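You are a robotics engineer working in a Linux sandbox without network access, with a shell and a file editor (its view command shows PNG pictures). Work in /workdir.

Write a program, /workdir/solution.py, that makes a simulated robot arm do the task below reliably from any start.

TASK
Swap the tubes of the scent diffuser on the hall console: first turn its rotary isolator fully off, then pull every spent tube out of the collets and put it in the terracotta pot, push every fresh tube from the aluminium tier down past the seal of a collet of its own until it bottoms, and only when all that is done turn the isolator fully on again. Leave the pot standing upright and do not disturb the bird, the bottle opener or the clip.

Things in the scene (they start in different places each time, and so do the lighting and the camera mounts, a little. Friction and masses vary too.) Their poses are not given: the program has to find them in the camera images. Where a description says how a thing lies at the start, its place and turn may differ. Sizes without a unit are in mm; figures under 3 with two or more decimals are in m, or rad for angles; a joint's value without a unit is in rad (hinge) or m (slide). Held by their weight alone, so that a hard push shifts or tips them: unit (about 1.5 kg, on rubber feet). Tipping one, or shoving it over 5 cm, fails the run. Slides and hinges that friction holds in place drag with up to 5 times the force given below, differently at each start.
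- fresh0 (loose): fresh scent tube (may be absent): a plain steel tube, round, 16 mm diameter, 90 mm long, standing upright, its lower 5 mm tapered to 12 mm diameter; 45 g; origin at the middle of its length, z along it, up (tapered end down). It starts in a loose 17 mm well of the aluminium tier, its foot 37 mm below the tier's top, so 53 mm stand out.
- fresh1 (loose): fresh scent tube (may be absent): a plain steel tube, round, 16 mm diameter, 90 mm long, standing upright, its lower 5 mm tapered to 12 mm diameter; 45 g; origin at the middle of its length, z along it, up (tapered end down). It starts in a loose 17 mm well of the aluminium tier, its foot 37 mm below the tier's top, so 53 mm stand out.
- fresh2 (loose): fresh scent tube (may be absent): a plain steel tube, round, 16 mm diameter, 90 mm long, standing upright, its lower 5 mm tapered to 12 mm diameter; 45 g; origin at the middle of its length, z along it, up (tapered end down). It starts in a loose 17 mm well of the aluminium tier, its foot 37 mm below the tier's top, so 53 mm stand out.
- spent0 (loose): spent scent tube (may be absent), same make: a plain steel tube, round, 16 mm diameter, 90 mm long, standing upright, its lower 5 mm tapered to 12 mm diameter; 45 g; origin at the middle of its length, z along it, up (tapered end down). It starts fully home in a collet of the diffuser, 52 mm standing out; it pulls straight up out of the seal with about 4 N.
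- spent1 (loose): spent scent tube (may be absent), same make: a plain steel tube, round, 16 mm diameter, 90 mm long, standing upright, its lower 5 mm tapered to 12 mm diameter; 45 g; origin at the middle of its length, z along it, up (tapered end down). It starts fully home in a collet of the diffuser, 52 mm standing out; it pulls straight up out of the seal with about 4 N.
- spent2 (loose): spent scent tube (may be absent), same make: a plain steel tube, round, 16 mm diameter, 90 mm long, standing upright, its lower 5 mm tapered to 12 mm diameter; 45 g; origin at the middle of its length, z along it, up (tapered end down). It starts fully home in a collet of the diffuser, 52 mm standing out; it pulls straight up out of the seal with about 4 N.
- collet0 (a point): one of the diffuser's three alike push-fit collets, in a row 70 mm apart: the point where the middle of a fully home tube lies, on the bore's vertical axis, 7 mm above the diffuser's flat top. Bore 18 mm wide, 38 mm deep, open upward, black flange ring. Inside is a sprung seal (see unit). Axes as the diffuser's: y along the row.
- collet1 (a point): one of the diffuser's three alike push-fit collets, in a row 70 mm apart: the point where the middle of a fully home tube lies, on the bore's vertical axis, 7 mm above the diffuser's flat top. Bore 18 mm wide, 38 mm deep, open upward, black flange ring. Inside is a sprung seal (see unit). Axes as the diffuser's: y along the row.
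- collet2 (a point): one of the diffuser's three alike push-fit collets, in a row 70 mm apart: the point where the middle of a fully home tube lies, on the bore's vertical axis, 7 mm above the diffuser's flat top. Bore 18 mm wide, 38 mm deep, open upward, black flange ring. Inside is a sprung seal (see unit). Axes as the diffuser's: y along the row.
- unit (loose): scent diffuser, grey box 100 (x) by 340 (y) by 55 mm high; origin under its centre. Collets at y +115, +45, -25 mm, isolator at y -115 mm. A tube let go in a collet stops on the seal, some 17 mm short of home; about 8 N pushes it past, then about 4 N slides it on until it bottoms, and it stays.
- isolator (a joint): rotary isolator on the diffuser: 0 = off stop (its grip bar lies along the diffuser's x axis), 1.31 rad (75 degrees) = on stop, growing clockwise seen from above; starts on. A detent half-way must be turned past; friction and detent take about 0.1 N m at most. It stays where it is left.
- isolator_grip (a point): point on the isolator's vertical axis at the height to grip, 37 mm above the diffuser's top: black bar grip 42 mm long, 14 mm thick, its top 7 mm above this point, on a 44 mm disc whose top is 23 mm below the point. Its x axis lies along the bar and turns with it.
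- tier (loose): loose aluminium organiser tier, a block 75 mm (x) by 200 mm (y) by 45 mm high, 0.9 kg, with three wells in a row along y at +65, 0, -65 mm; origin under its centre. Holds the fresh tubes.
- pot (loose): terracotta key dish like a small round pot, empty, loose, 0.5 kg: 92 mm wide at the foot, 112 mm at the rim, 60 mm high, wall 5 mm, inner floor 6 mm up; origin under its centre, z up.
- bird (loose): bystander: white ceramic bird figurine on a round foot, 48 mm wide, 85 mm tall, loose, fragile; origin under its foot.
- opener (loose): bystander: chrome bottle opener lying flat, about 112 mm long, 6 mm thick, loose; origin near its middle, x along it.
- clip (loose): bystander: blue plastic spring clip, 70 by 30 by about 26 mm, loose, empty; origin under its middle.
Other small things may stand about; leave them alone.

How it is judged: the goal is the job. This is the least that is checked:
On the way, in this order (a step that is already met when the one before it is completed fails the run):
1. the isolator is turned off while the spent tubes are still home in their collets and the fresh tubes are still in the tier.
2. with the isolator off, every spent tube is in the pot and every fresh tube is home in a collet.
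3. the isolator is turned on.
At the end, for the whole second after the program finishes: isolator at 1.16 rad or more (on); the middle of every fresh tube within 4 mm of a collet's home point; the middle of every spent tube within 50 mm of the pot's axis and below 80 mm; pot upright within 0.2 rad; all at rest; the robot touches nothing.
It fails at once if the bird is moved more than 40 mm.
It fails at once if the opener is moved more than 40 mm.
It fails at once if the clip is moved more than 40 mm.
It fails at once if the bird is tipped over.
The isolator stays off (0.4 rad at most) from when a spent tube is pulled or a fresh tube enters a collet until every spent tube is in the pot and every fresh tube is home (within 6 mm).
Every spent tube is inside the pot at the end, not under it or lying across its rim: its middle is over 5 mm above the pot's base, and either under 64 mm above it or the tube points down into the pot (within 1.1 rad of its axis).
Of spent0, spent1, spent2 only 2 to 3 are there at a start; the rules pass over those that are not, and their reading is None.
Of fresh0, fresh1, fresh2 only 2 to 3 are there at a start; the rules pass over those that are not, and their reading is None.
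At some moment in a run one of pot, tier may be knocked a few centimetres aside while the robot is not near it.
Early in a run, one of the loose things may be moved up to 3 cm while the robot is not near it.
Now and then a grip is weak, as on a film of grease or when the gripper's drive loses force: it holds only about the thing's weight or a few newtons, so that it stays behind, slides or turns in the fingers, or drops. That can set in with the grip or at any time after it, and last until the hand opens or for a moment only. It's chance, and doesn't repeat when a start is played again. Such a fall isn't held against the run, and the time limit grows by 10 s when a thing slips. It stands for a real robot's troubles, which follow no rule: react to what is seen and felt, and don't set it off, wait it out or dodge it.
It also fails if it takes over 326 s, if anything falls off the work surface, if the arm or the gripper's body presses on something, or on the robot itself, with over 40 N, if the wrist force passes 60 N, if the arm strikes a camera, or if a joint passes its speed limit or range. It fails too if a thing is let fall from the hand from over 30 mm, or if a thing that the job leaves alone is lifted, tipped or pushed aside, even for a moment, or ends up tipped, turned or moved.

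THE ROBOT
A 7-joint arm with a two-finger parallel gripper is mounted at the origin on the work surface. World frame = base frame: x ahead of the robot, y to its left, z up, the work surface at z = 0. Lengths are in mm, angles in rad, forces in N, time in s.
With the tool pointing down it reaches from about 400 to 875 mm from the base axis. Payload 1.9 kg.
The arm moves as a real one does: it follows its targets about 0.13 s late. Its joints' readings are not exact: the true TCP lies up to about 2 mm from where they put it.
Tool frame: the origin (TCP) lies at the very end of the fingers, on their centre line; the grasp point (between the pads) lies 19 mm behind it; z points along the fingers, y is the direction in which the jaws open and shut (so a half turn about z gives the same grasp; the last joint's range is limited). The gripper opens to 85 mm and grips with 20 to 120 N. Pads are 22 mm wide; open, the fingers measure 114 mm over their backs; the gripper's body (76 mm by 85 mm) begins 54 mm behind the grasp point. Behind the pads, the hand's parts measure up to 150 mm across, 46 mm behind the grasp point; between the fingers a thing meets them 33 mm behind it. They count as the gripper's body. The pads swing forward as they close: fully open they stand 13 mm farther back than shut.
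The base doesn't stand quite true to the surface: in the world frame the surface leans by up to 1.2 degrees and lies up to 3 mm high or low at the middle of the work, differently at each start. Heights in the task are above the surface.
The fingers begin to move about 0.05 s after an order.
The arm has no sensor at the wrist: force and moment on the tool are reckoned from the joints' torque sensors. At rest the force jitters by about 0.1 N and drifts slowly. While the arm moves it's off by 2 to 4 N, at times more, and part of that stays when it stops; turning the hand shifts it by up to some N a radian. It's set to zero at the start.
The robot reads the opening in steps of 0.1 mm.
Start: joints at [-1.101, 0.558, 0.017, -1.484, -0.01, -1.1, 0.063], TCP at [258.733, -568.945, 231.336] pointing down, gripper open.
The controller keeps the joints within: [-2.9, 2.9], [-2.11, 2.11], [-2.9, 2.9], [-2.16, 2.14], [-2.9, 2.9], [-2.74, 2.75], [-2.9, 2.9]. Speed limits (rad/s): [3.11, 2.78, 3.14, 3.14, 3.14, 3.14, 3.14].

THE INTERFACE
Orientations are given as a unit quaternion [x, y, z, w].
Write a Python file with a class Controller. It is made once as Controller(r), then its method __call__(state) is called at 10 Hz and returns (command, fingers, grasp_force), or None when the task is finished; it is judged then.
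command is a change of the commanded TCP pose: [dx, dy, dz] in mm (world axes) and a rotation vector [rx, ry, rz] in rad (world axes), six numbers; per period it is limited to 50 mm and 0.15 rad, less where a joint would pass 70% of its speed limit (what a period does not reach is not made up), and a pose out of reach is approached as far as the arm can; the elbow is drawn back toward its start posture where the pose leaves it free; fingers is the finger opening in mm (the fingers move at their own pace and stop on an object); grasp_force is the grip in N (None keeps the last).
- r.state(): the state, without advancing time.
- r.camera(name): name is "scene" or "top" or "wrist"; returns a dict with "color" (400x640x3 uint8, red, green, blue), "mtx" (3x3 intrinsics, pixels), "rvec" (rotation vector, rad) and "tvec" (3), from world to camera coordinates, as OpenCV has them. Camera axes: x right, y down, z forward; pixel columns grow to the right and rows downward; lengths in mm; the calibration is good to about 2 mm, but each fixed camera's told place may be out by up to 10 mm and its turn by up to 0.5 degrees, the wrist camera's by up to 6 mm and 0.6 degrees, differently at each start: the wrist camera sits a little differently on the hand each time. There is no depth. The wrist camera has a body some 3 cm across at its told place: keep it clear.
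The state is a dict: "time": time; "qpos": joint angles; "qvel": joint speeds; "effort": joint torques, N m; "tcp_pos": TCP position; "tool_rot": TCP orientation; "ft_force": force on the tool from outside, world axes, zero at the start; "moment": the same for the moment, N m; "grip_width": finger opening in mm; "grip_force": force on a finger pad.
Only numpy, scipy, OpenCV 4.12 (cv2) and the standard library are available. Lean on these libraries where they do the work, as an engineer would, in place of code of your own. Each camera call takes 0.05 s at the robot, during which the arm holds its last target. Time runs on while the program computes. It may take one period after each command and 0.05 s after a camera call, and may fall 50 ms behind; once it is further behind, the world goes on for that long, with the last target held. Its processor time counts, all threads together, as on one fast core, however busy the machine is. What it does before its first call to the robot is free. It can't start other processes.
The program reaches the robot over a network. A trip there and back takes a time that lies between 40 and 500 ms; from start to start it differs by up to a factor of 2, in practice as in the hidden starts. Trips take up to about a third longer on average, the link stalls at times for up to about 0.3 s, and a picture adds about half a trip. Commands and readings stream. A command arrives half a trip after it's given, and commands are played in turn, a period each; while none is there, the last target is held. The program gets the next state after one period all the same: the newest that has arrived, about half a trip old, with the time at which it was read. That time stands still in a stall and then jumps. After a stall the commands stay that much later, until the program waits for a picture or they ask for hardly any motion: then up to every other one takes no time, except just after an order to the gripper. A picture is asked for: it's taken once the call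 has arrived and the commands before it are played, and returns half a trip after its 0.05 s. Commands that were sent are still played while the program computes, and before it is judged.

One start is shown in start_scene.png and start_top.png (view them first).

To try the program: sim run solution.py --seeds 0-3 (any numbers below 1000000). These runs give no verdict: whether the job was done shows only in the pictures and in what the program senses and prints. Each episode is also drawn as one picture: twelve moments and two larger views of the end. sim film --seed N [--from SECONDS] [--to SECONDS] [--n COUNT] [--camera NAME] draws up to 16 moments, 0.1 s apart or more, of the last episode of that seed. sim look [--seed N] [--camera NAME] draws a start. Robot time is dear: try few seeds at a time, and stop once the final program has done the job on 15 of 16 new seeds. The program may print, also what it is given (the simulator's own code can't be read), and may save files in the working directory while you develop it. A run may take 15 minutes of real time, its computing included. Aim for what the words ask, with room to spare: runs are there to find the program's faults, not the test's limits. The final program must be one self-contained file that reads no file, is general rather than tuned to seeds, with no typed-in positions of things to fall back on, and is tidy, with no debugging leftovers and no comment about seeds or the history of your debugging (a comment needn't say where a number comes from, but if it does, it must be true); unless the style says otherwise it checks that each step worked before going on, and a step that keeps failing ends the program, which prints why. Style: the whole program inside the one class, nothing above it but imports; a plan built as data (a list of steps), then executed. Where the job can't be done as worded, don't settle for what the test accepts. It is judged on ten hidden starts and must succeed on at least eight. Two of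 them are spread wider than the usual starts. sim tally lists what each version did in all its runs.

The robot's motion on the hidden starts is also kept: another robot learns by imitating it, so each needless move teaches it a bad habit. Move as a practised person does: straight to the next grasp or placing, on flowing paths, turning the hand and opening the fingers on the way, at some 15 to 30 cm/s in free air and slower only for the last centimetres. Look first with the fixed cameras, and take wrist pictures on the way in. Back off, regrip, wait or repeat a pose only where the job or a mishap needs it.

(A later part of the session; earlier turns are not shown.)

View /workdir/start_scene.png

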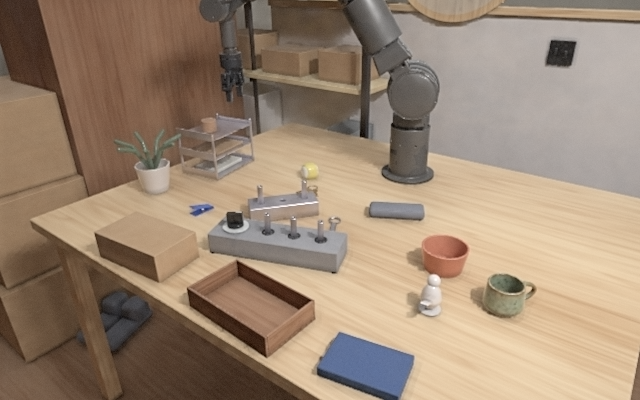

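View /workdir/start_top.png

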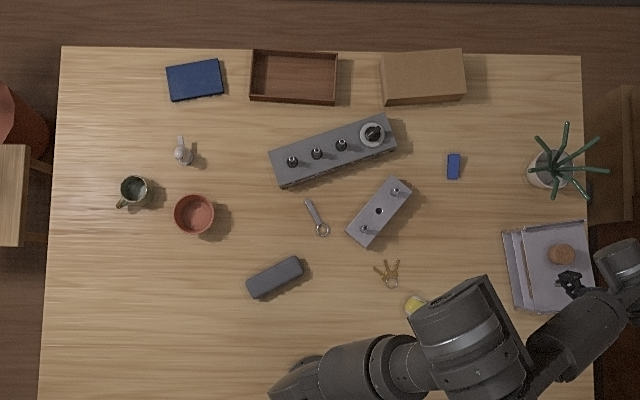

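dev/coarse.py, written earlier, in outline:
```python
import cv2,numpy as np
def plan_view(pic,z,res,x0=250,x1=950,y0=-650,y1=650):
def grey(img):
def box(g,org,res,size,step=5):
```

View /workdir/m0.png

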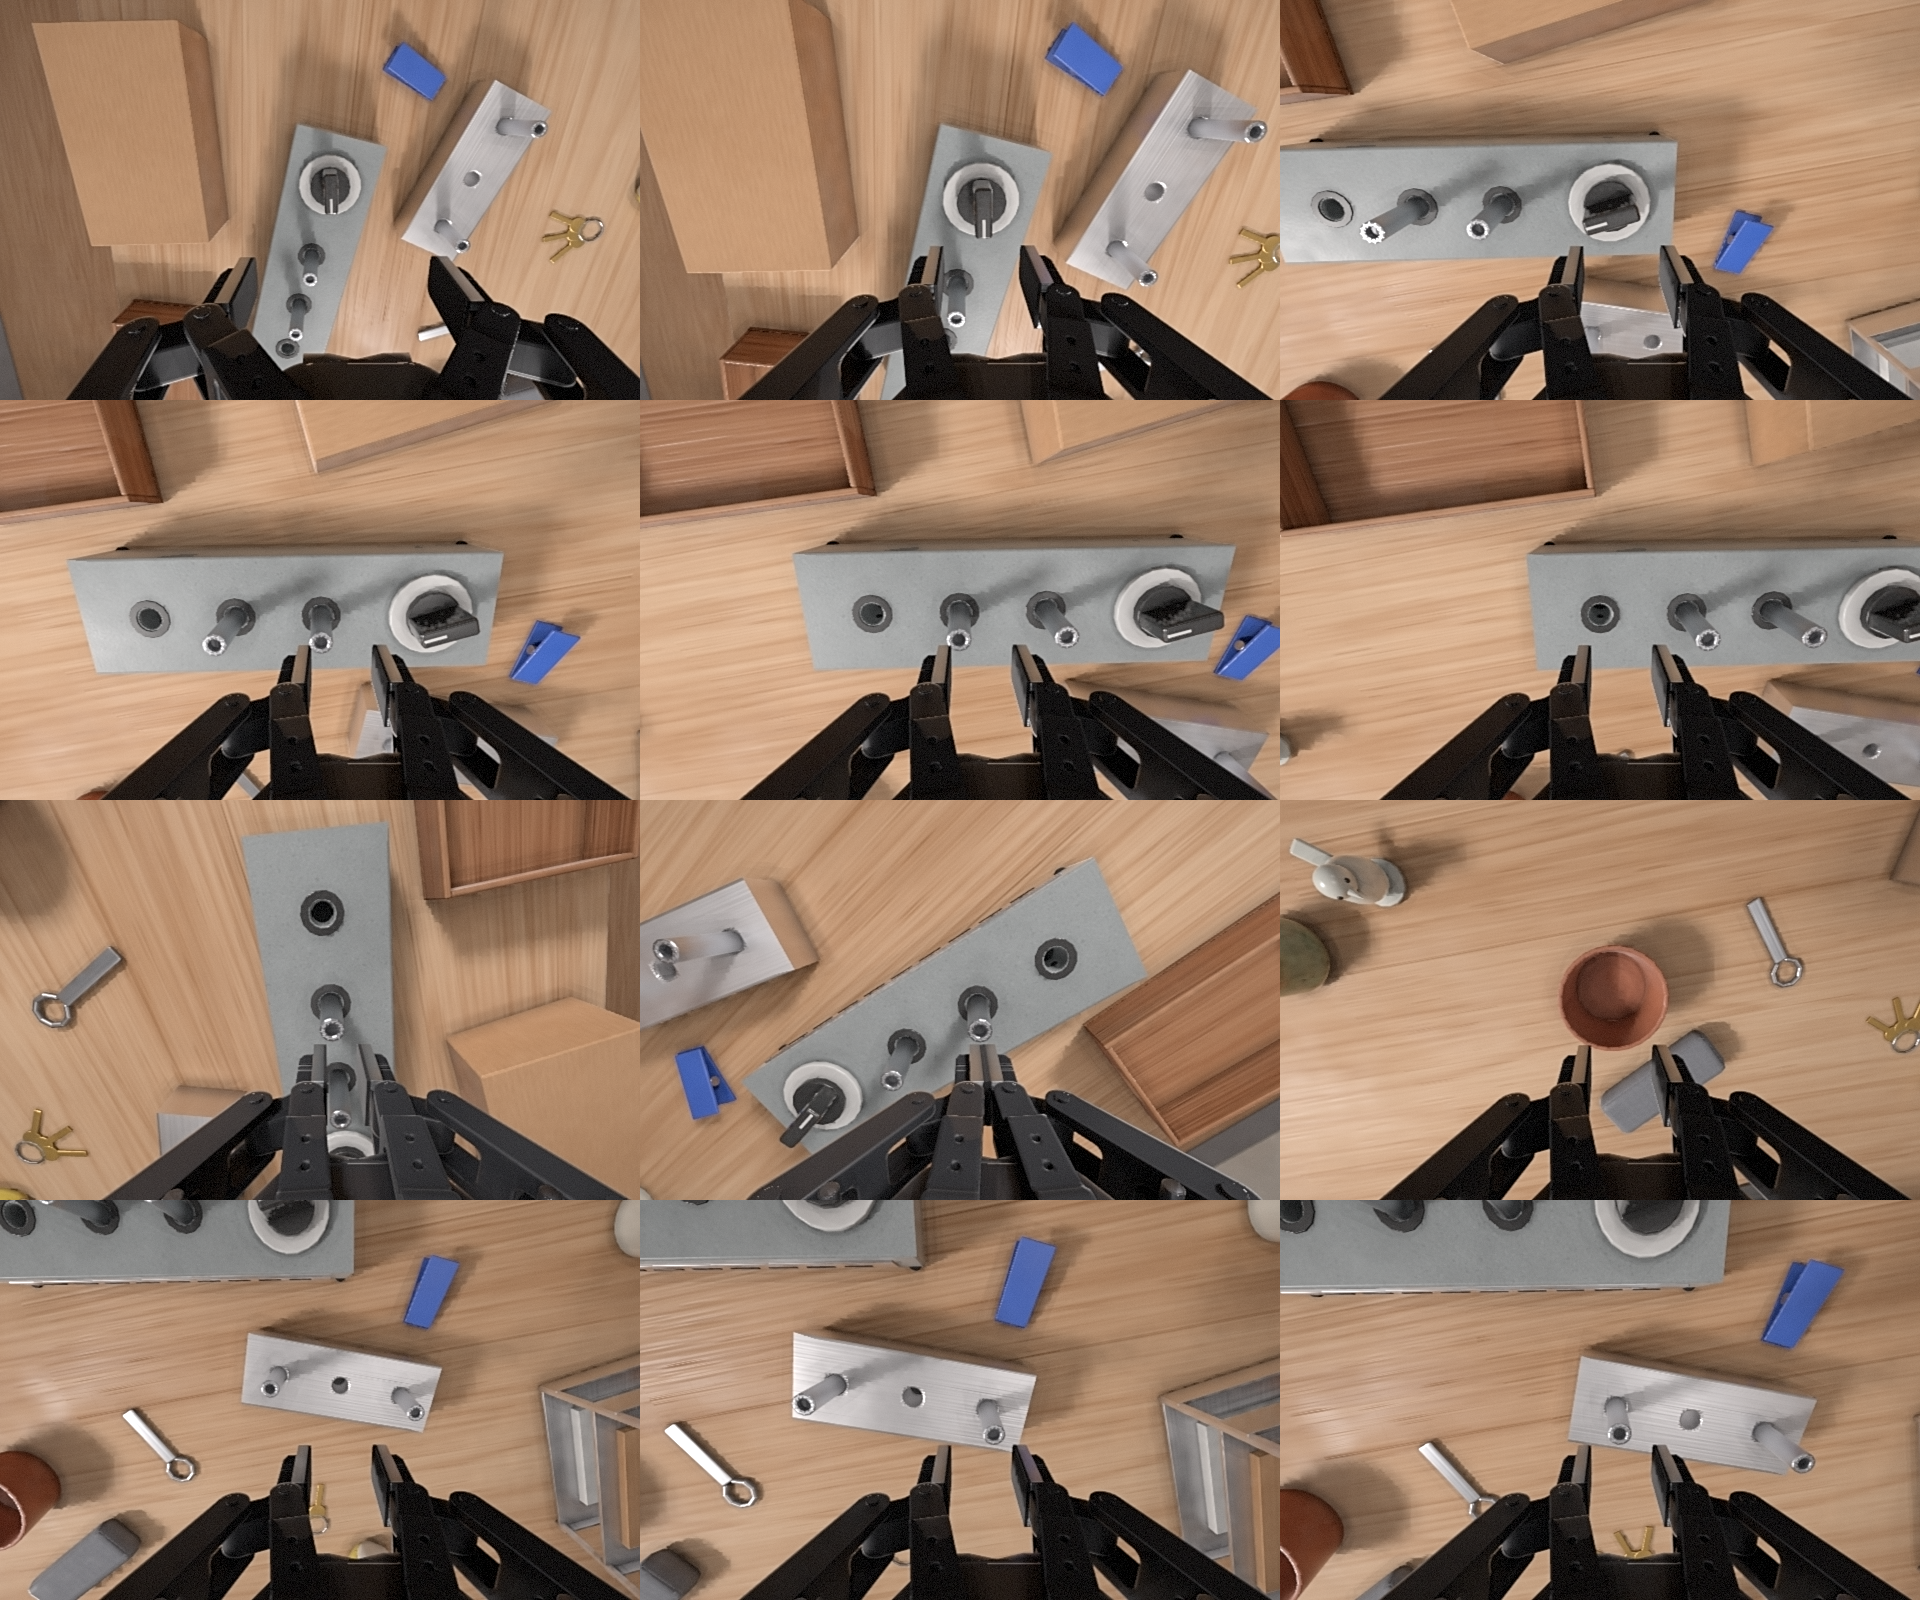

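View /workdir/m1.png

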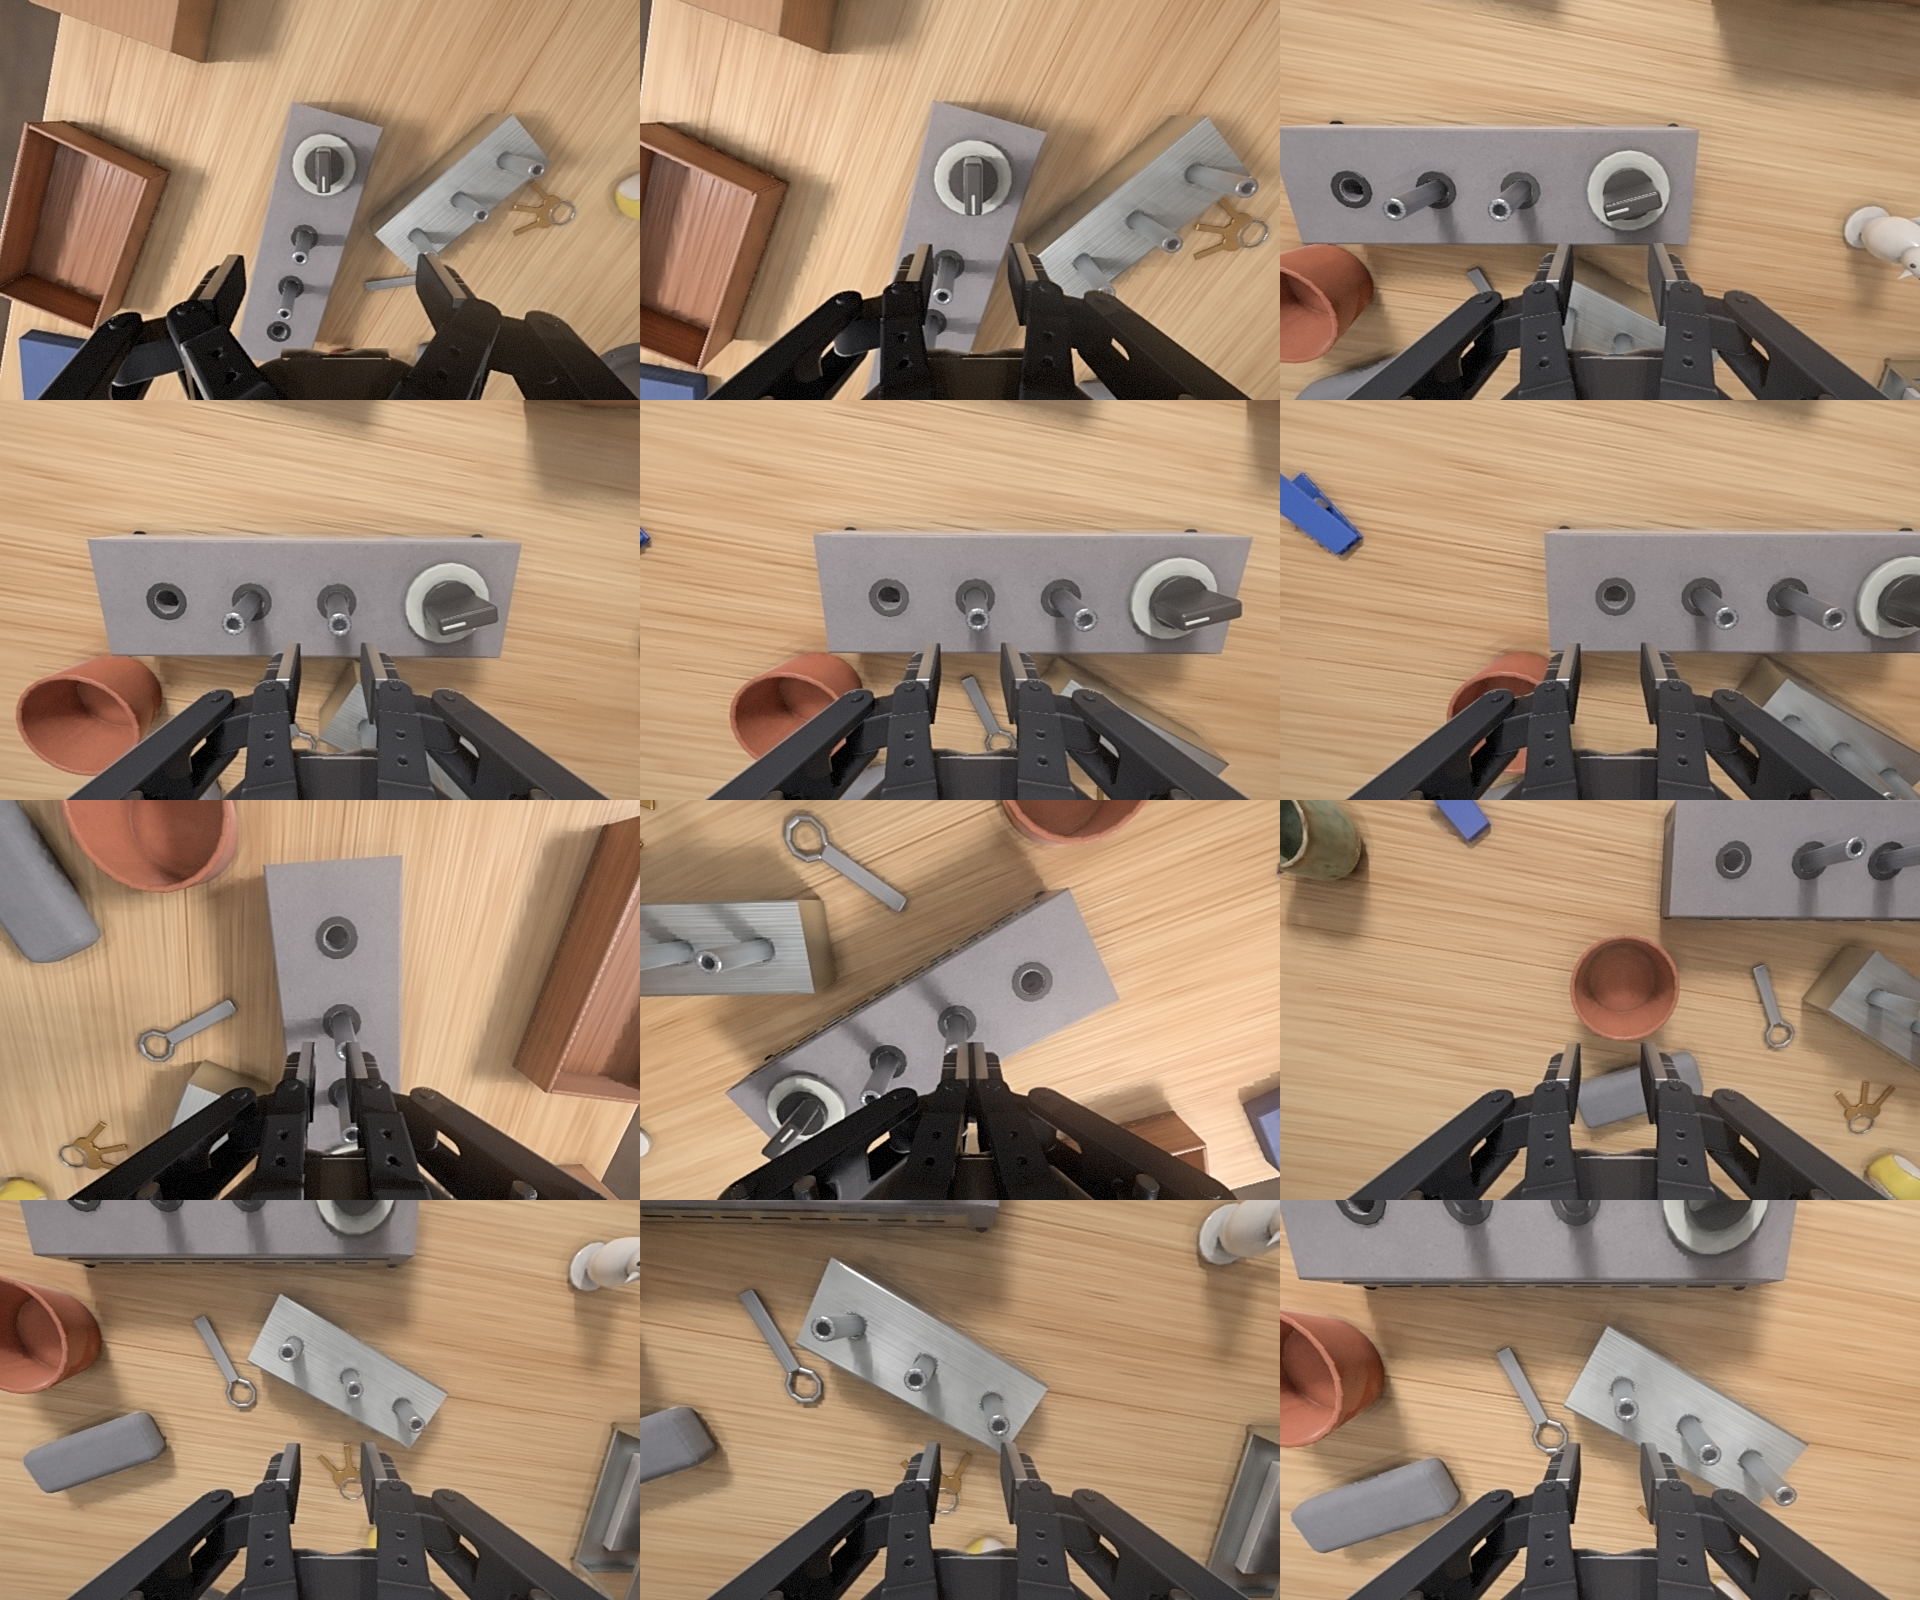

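```bash
cd /workdir; python3 - <<'E'
import pickle,cv2,numpy as np
o=[]
for k,id in enumerate((331101,983713)):
    log,pics=pickle.load(open(f'data/fly_{id}.pkl','rb'))
    a=pics[6][1]['color'][130:330,60:540,::-1]; b=pics[13][1]['color'][100:300,130:410,::-1]
    o.append(cv2.resize(a,None,fx=4,fy=4,interpolation=cv2.INTER_CUBIC))
cv2.imwrite('m.png',np.vstack(o))
E
```

View /workdir/m.png

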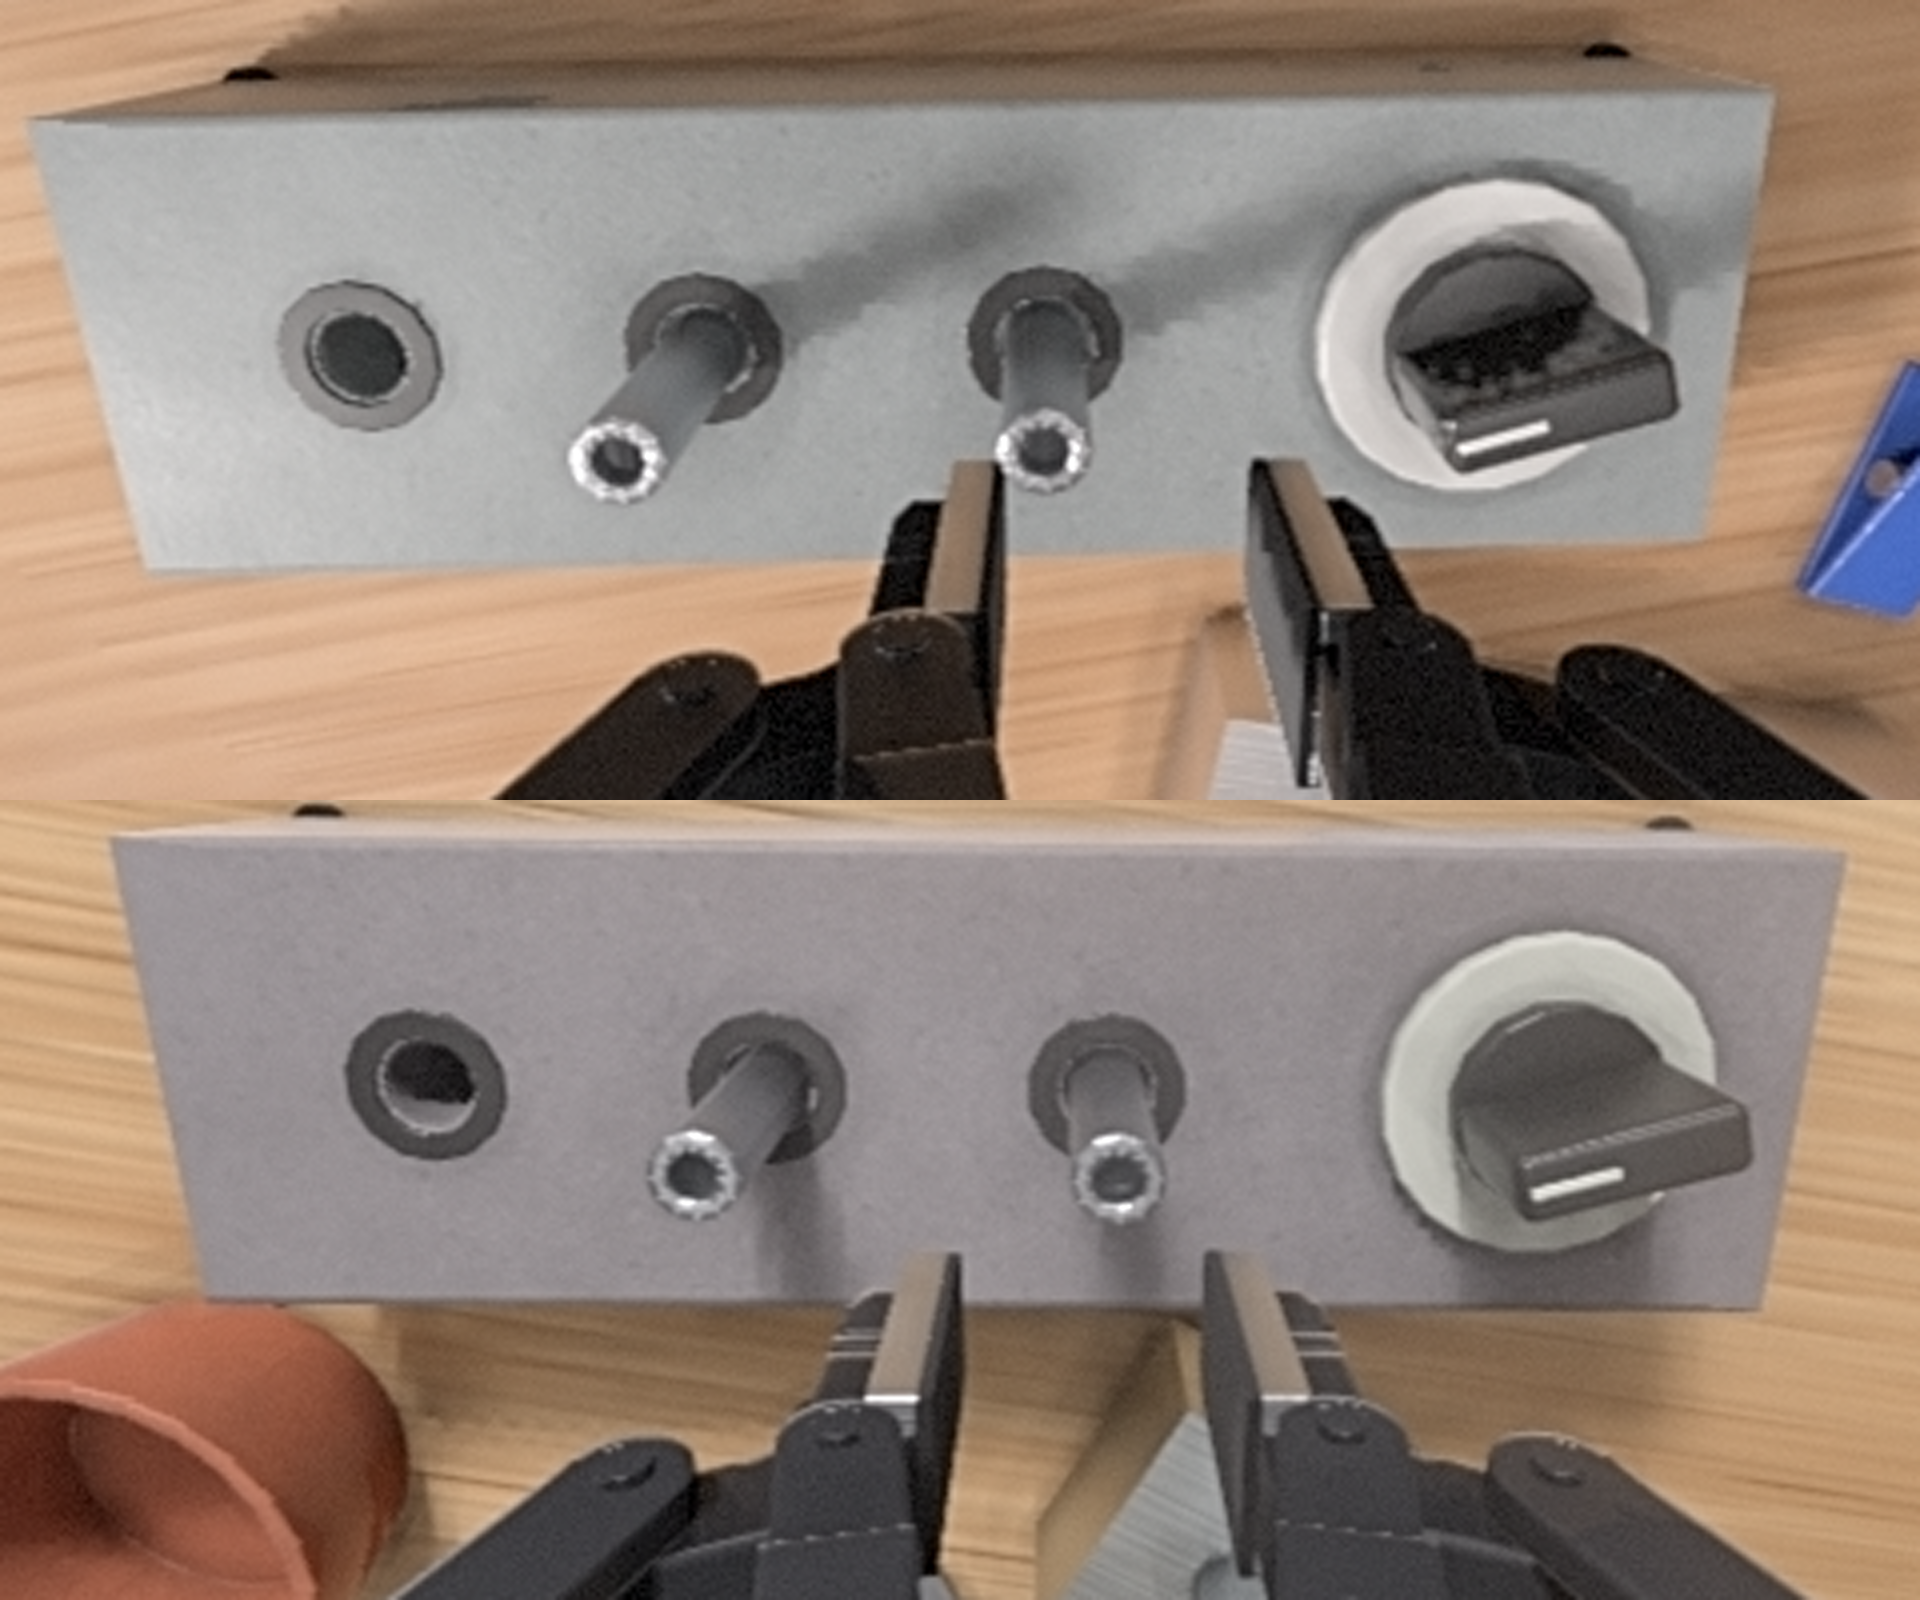

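```bash
cd /workdir; cat > dev/ba.py <<'E'
import pickle,cv2,numpy as np,sys
from scipy.spatial.transform import Rotation as R
from scipy.optimize import least_squares
from scipy.ndimage import map_coordinates
from coarse import *
np.set_printoptions(precision=2,suppress=True,linewidth=200)
d=pickle.load(open('data/s0.pkl','rb'))
log,pics=pickle.load(open('data/fly_331101.pkl','rb'))
p,st=pics[1][1:]
Rm=cv2.Rodrigues(p['rvec'])[0];T=R.from_quat(st['tool_rot']).as_matrix()
MC=T.T@(-Rm.T@p['tvec']-st['tcp_pos']); MR=T.T@Rm.T
print(MC,R.from_matrix(MR).as_rotvec()*1000, R.from_matrix(MR).as_euler('ZXY',degrees=True))
def circ(c,r,n):
    a=np.arange(n)*2*np.pi/n;N=np.c_[np.cos(a),np.sin(a),0*a];return c+r*N,N,np.c_[-N[:,1],N[:,0],0*a]
def line(a,b,N,n):
    a,b=np.array(a,float),np.array(b,float);t=(np.arange(n)+.5)/n
    return a+t[:,None]*(b-a),np.tile(N,(n,1)),np.tile((b-a)/np.linalg.norm(b-a),(n,1))
# g: ring r, ring z, plate r, plate z, k1, fscale, padx, pady, padz, boxgrow
G0=np.array([15,56,33,58,0,0,0,0,0,0,0.])
def unit(g):
    P=[]
    for y in(115,45,-25):P.append((*circ([0,y,g[1]],g[0],32),0,1))
    P.append((*circ([0,-115,g[3]],g[2],48),0,-1))
    for s in(1,-1):
        P.append((*line([s*(50+g[9]),-165,55],[s*(50+g[9]),165,55],[s,0,0],40),1,1))
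        P.append((*line([-45,s*(170+g[9]),55],[45,s*(170+g[9]),55],[0,s,0],16),1,1))
    return P
def fing(g,w):
    z=-(57.2-np.sqrt(57.5**2-(w/2-5.7)**2))+g[8];P=[]
    for s in(1,-1):
        y=s*(w/2+g[7]);x=11+g[6]
        P.append((*line([-x+2,y,z],[x-2,y,z],[0,0,1],12),0,1))
        P.append((*line([-x,y,z-2],[-x,y,z-22],[-1,0,0],12),0,1))
        P.append((*line([x,y+s*1,z],[x,y+s*6,z],[0,0,1],8),0,1))
    return P
def cat(P): return [np.vstack([p[i] for p in P]) for i in range(3)]+[np.concatenate([np.full(len(p[0]),p[i]) for p in P]) for i in(3,4)]+[np.concatenate([np.full(len(p[0]),i) for i,p in enumerate(P)])]
def proj(Pt,m,K,g):
    c=(Pt-MC-m[:3])@(MR@R.from_rotvec(m[3:]/1000).as_matrix());u=c[:,:2]/c[:,2:]
    u=u*(1+g[4]/100*(u**2).sum(1))[:,None]
    return u*K[0,0]*(1+g[5]/100)+K[:2,2]
def toolpose(p):
    Rm=cv2.Rodrigues(p['rvec'])[0];T=Rm.T@MR.T;return T,-Rm.T@p['tvec']-T@MC
def objR(o): return R.from_rotvec([o[3]/1000,o[4]/1000,0]).as_matrix()@R.from_euler('z',o[5]/1000).as_matrix()
def chans(im):
    f=im.astype(np.float32)+8
    return np.stack([np.log(f.mean(2)),4*(f[...,0]-f[...,2])/f.sum(2)])
def search(C,uv,n,ch,pol,rg):
    s=np.arange(-rg-1,rg+1.01,.5);q=uv[:,None]+s[None,:,None]*n[:,None]
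    t=n[:,::-1]*[1,-1]
    v=sum(map_coordinates(C,[np.repeat(ch[:,None],len(s),1),q[...,1]+k*t[:,1:],q[...,0]+k*t[:,:1]],order=1,mode='nearest') for k in(-1,0,1))/3
    gr=(v[:,2:]-v[:,:-2])*pol[:,None];s=s[1:-1]
    k=(gr*np.exp(-.5*(s/rg)**2))[:,1:-1].argmax(1)+1;i=np.arange(len(k));a,b,c=gr[i,k-1],gr[i,k],gr[i,k+1]
    return s[k]+.5*np.clip(.5*(a-c)/np.minimum(a-2*b+c,-1e-6),-1,1),b
def measure(C,f,M,rg):
    P,N,Tn,ch,pol,gid=M;uv=f(P);t=f(P+.1*Tn)-uv;n=t[:,::-1]*[1,-1];n/=np.linalg.norm(n,axis=1)[:,None];n*=np.sign(((f(P+.1*N)-uv)*n).sum(1))[:,None]
    s,b=search(C,uv,n,ch,pol,rg);ok=(b>0.04)&(uv[:,0]>8)&(uv[:,0]<632)&(uv[:,1]>8)&(uv[:,1]<392)
    return uv+s[:,None]*n,n,ok
if __name__=='__main__':
  for id in(331101,983713):
    log,pics=pickle.load(open(f'data/fly_{id}.pkl','rb'))
    U=coarse(pics[0][1])[0];views=[(p,st['grip_width'],chans(p['color']),toolpose(p),t) for t,p,st in pics[1:11]]
    x0=np.r_[np.zeros(6),U[1],0,0,0,U[2]*1000,G0,np.zeros(3*len(views))];x=x0.copy()
    for it,rg in enumerate((25,20,14,10,6,4,3,2,2,2)):
        sig=np.r_[[4]*3,[6]*3,20,20,4,15,15,100,np.array([2,1,3,2,2,1,.3,.5,2,1,1])*(1 if it>3 else .01),np.full(3*len(views),.4)]
        def fs(x,k):
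            p,w,C,(T,t),tag=views[k];m,o,g,e=x[:6],x[6:12],x[12:23],x[23+3*k:26+3*k];Ro=objR(o)
            return [(lambda P:proj(P,m,p['mtx'],g),cat(fing(g,w)))]+([(lambda P:proj((P@Ro.T+o[:3]+e-t)@T,m,p['mtx'],g),cat(unit(g)))] if k else [])
        obs=[[measure(views[k][2],f,M,rg) for f,M in fs(x,k)] for k in range(len(views))]
        for k in range(1,len(views)): obs[k][1][2][:]&=obs[k][1][0][:,1]<np.maximum(240,240+(abs(obs[k][1][0][:,0]-330)-90)*.5)
        def res(x): return np.concatenate([(((f(M[0])-q)*n).sum(1))[ok] for k in range(len(views)) for (f,M),(q,n,ok) in zip(fs(x,k),obs[k])])
        sc=max(rg/5,.4)
        def allr(x):
            r=res(x);return np.r_[np.sign(r)*np.sqrt(np.log1p((r/sc)**2)),(x-x0)/sig]
        x=least_squares(allr,x,max_nfev=6,x_scale=sig).x
    print('mount',x[:6],'unit',x[6:12],'\ng',x[12:23],'\nerr',x[23:].reshape(-1,3).T,np.median(abs(res(x))))
    o=[]
    for k in(0,2,5,9):
        v=cv2.resize(views[k][0]['color'][100:370,60:540,::-1],None,fx=2,fy=2,interpolation=cv2.INTER_CUBIC)
        for (f,M),(q,n,ok) in zip(fs(x,k),obs[k]):
            r=((f(M[0])-q)*n).sum(1);print(k,np.array([np.median(r[ok&(M[5]==i)]) if (ok&(M[5]==i)).any() else 9 for i in range(M[5].max()+1)]))
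            for a,b,rr in zip(f(M[0]),ok,r): cv2.circle(v,tuple(np.int32((a-[60,100]+.25)*2*16)),16,(0,255,0) if b and abs(rr)<.7 else (0,0,255),-1,shift=4)
        o.append(v)
    cv2.imwrite(f'm{id}.png',np.vstack([np.hstack(o[:2]),np.hstack(o[2:])]))
E
time python3 dev/ba.py
```

View /workdir/m331101.png

```text
[  76.8    -6.4  -142.59] [-235.77 -236.65 1558.22] [ 90.02 -17.24  -0.03]
mount [ 3.61 -2.87  0.91 -2.15  9.42  4.69] unit [ 675.64 -135.17    1.02   12.31   -1.24 -159.34] 
g [16.2  55.8  33.79 60.08  0.16  0.92 -1.21  0.35  0.01  0.36  0.  ] 
err [[ 0.    0.   -0.05 -0.07 -0.32 -0.05  0.08  0.23  0.2  -0.03]
 [-0.    0.46 -0.01 -0.07 -0.1  -0.16 -0.18 -0.25  0.05  0.27]
 [ 0.    0.26  0.3   0.26 -0.05  0.12 -0.01 -0.21 -0.32 -0.36]] 0.2202793943835359
0 [-0.14 -0.04  0.09  0.51  0.4  -0.03]
2 [ 0.06  0.08  0.21 -0.64 -0.59 -0.02]
2 [ 9.    9.    9.    0.03 -0.    9.    0.19 -0.25]
5 [-0.13  0.13  0.16  0.24 -0.05 -0.16]
5 [-0.23  0.   -0.03 -0.05  0.03 -0.02 -0.11 -0.09]
9 [-0.62  0.8  -0.36  0.6   2.14 -0.36]
9 [ 0.24  0.25  0.17 -0.37  0.69  0.01 -1.99  0.03]
mount [ 1.43  4.72  0.07  3.53 -1.13  3.16] unit [591.67 -21.57  -5.08   5.23  15.04 167.31] 
g [16.16 60.15 34.26 63.48  1.22 -0.32 -1.12  0.22 -1.47  1.55 -0.  ] 
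err [[-0.    0.34 -0.08 -0.24  0.05  0.43  0.52  0.41 -0.5  -0.93]
 [ 0.    0.25 -0.03 -0.02 -0.14 -0.11  0.04 -0.03  0.18 -0.15]
 [-0.   -0.83 -0.76 -0.8   0.78  1.21  0.92  0.25 -0.82  0.01]] 0.25515763945068193
0 [-0.06 -0.07  0.06  0.31  0.07  0.41]
2 [-0.02  0.03 -0.36 -0.14 -0.02 -0.04]
2 [ 9.    9.    9.   -0.08  0.35  9.    0.41  0.22]
5 [-0.06  0.05  0.15 -0.09  0.02  0.04]
5 [ 0.17  0.02 -0.03  0.2  -1.49 -0.15  0.13 -0.1 ]
9 [-2.15 -1.99 -0.28 -1.21 -1.31 -0.29]
9 [-0.03 -0.12  9.   -0.3  -0.29  0.5   0.04 -2.52]

real	1m54.977s
user	2m32.638s
sys	0m0.632s
```

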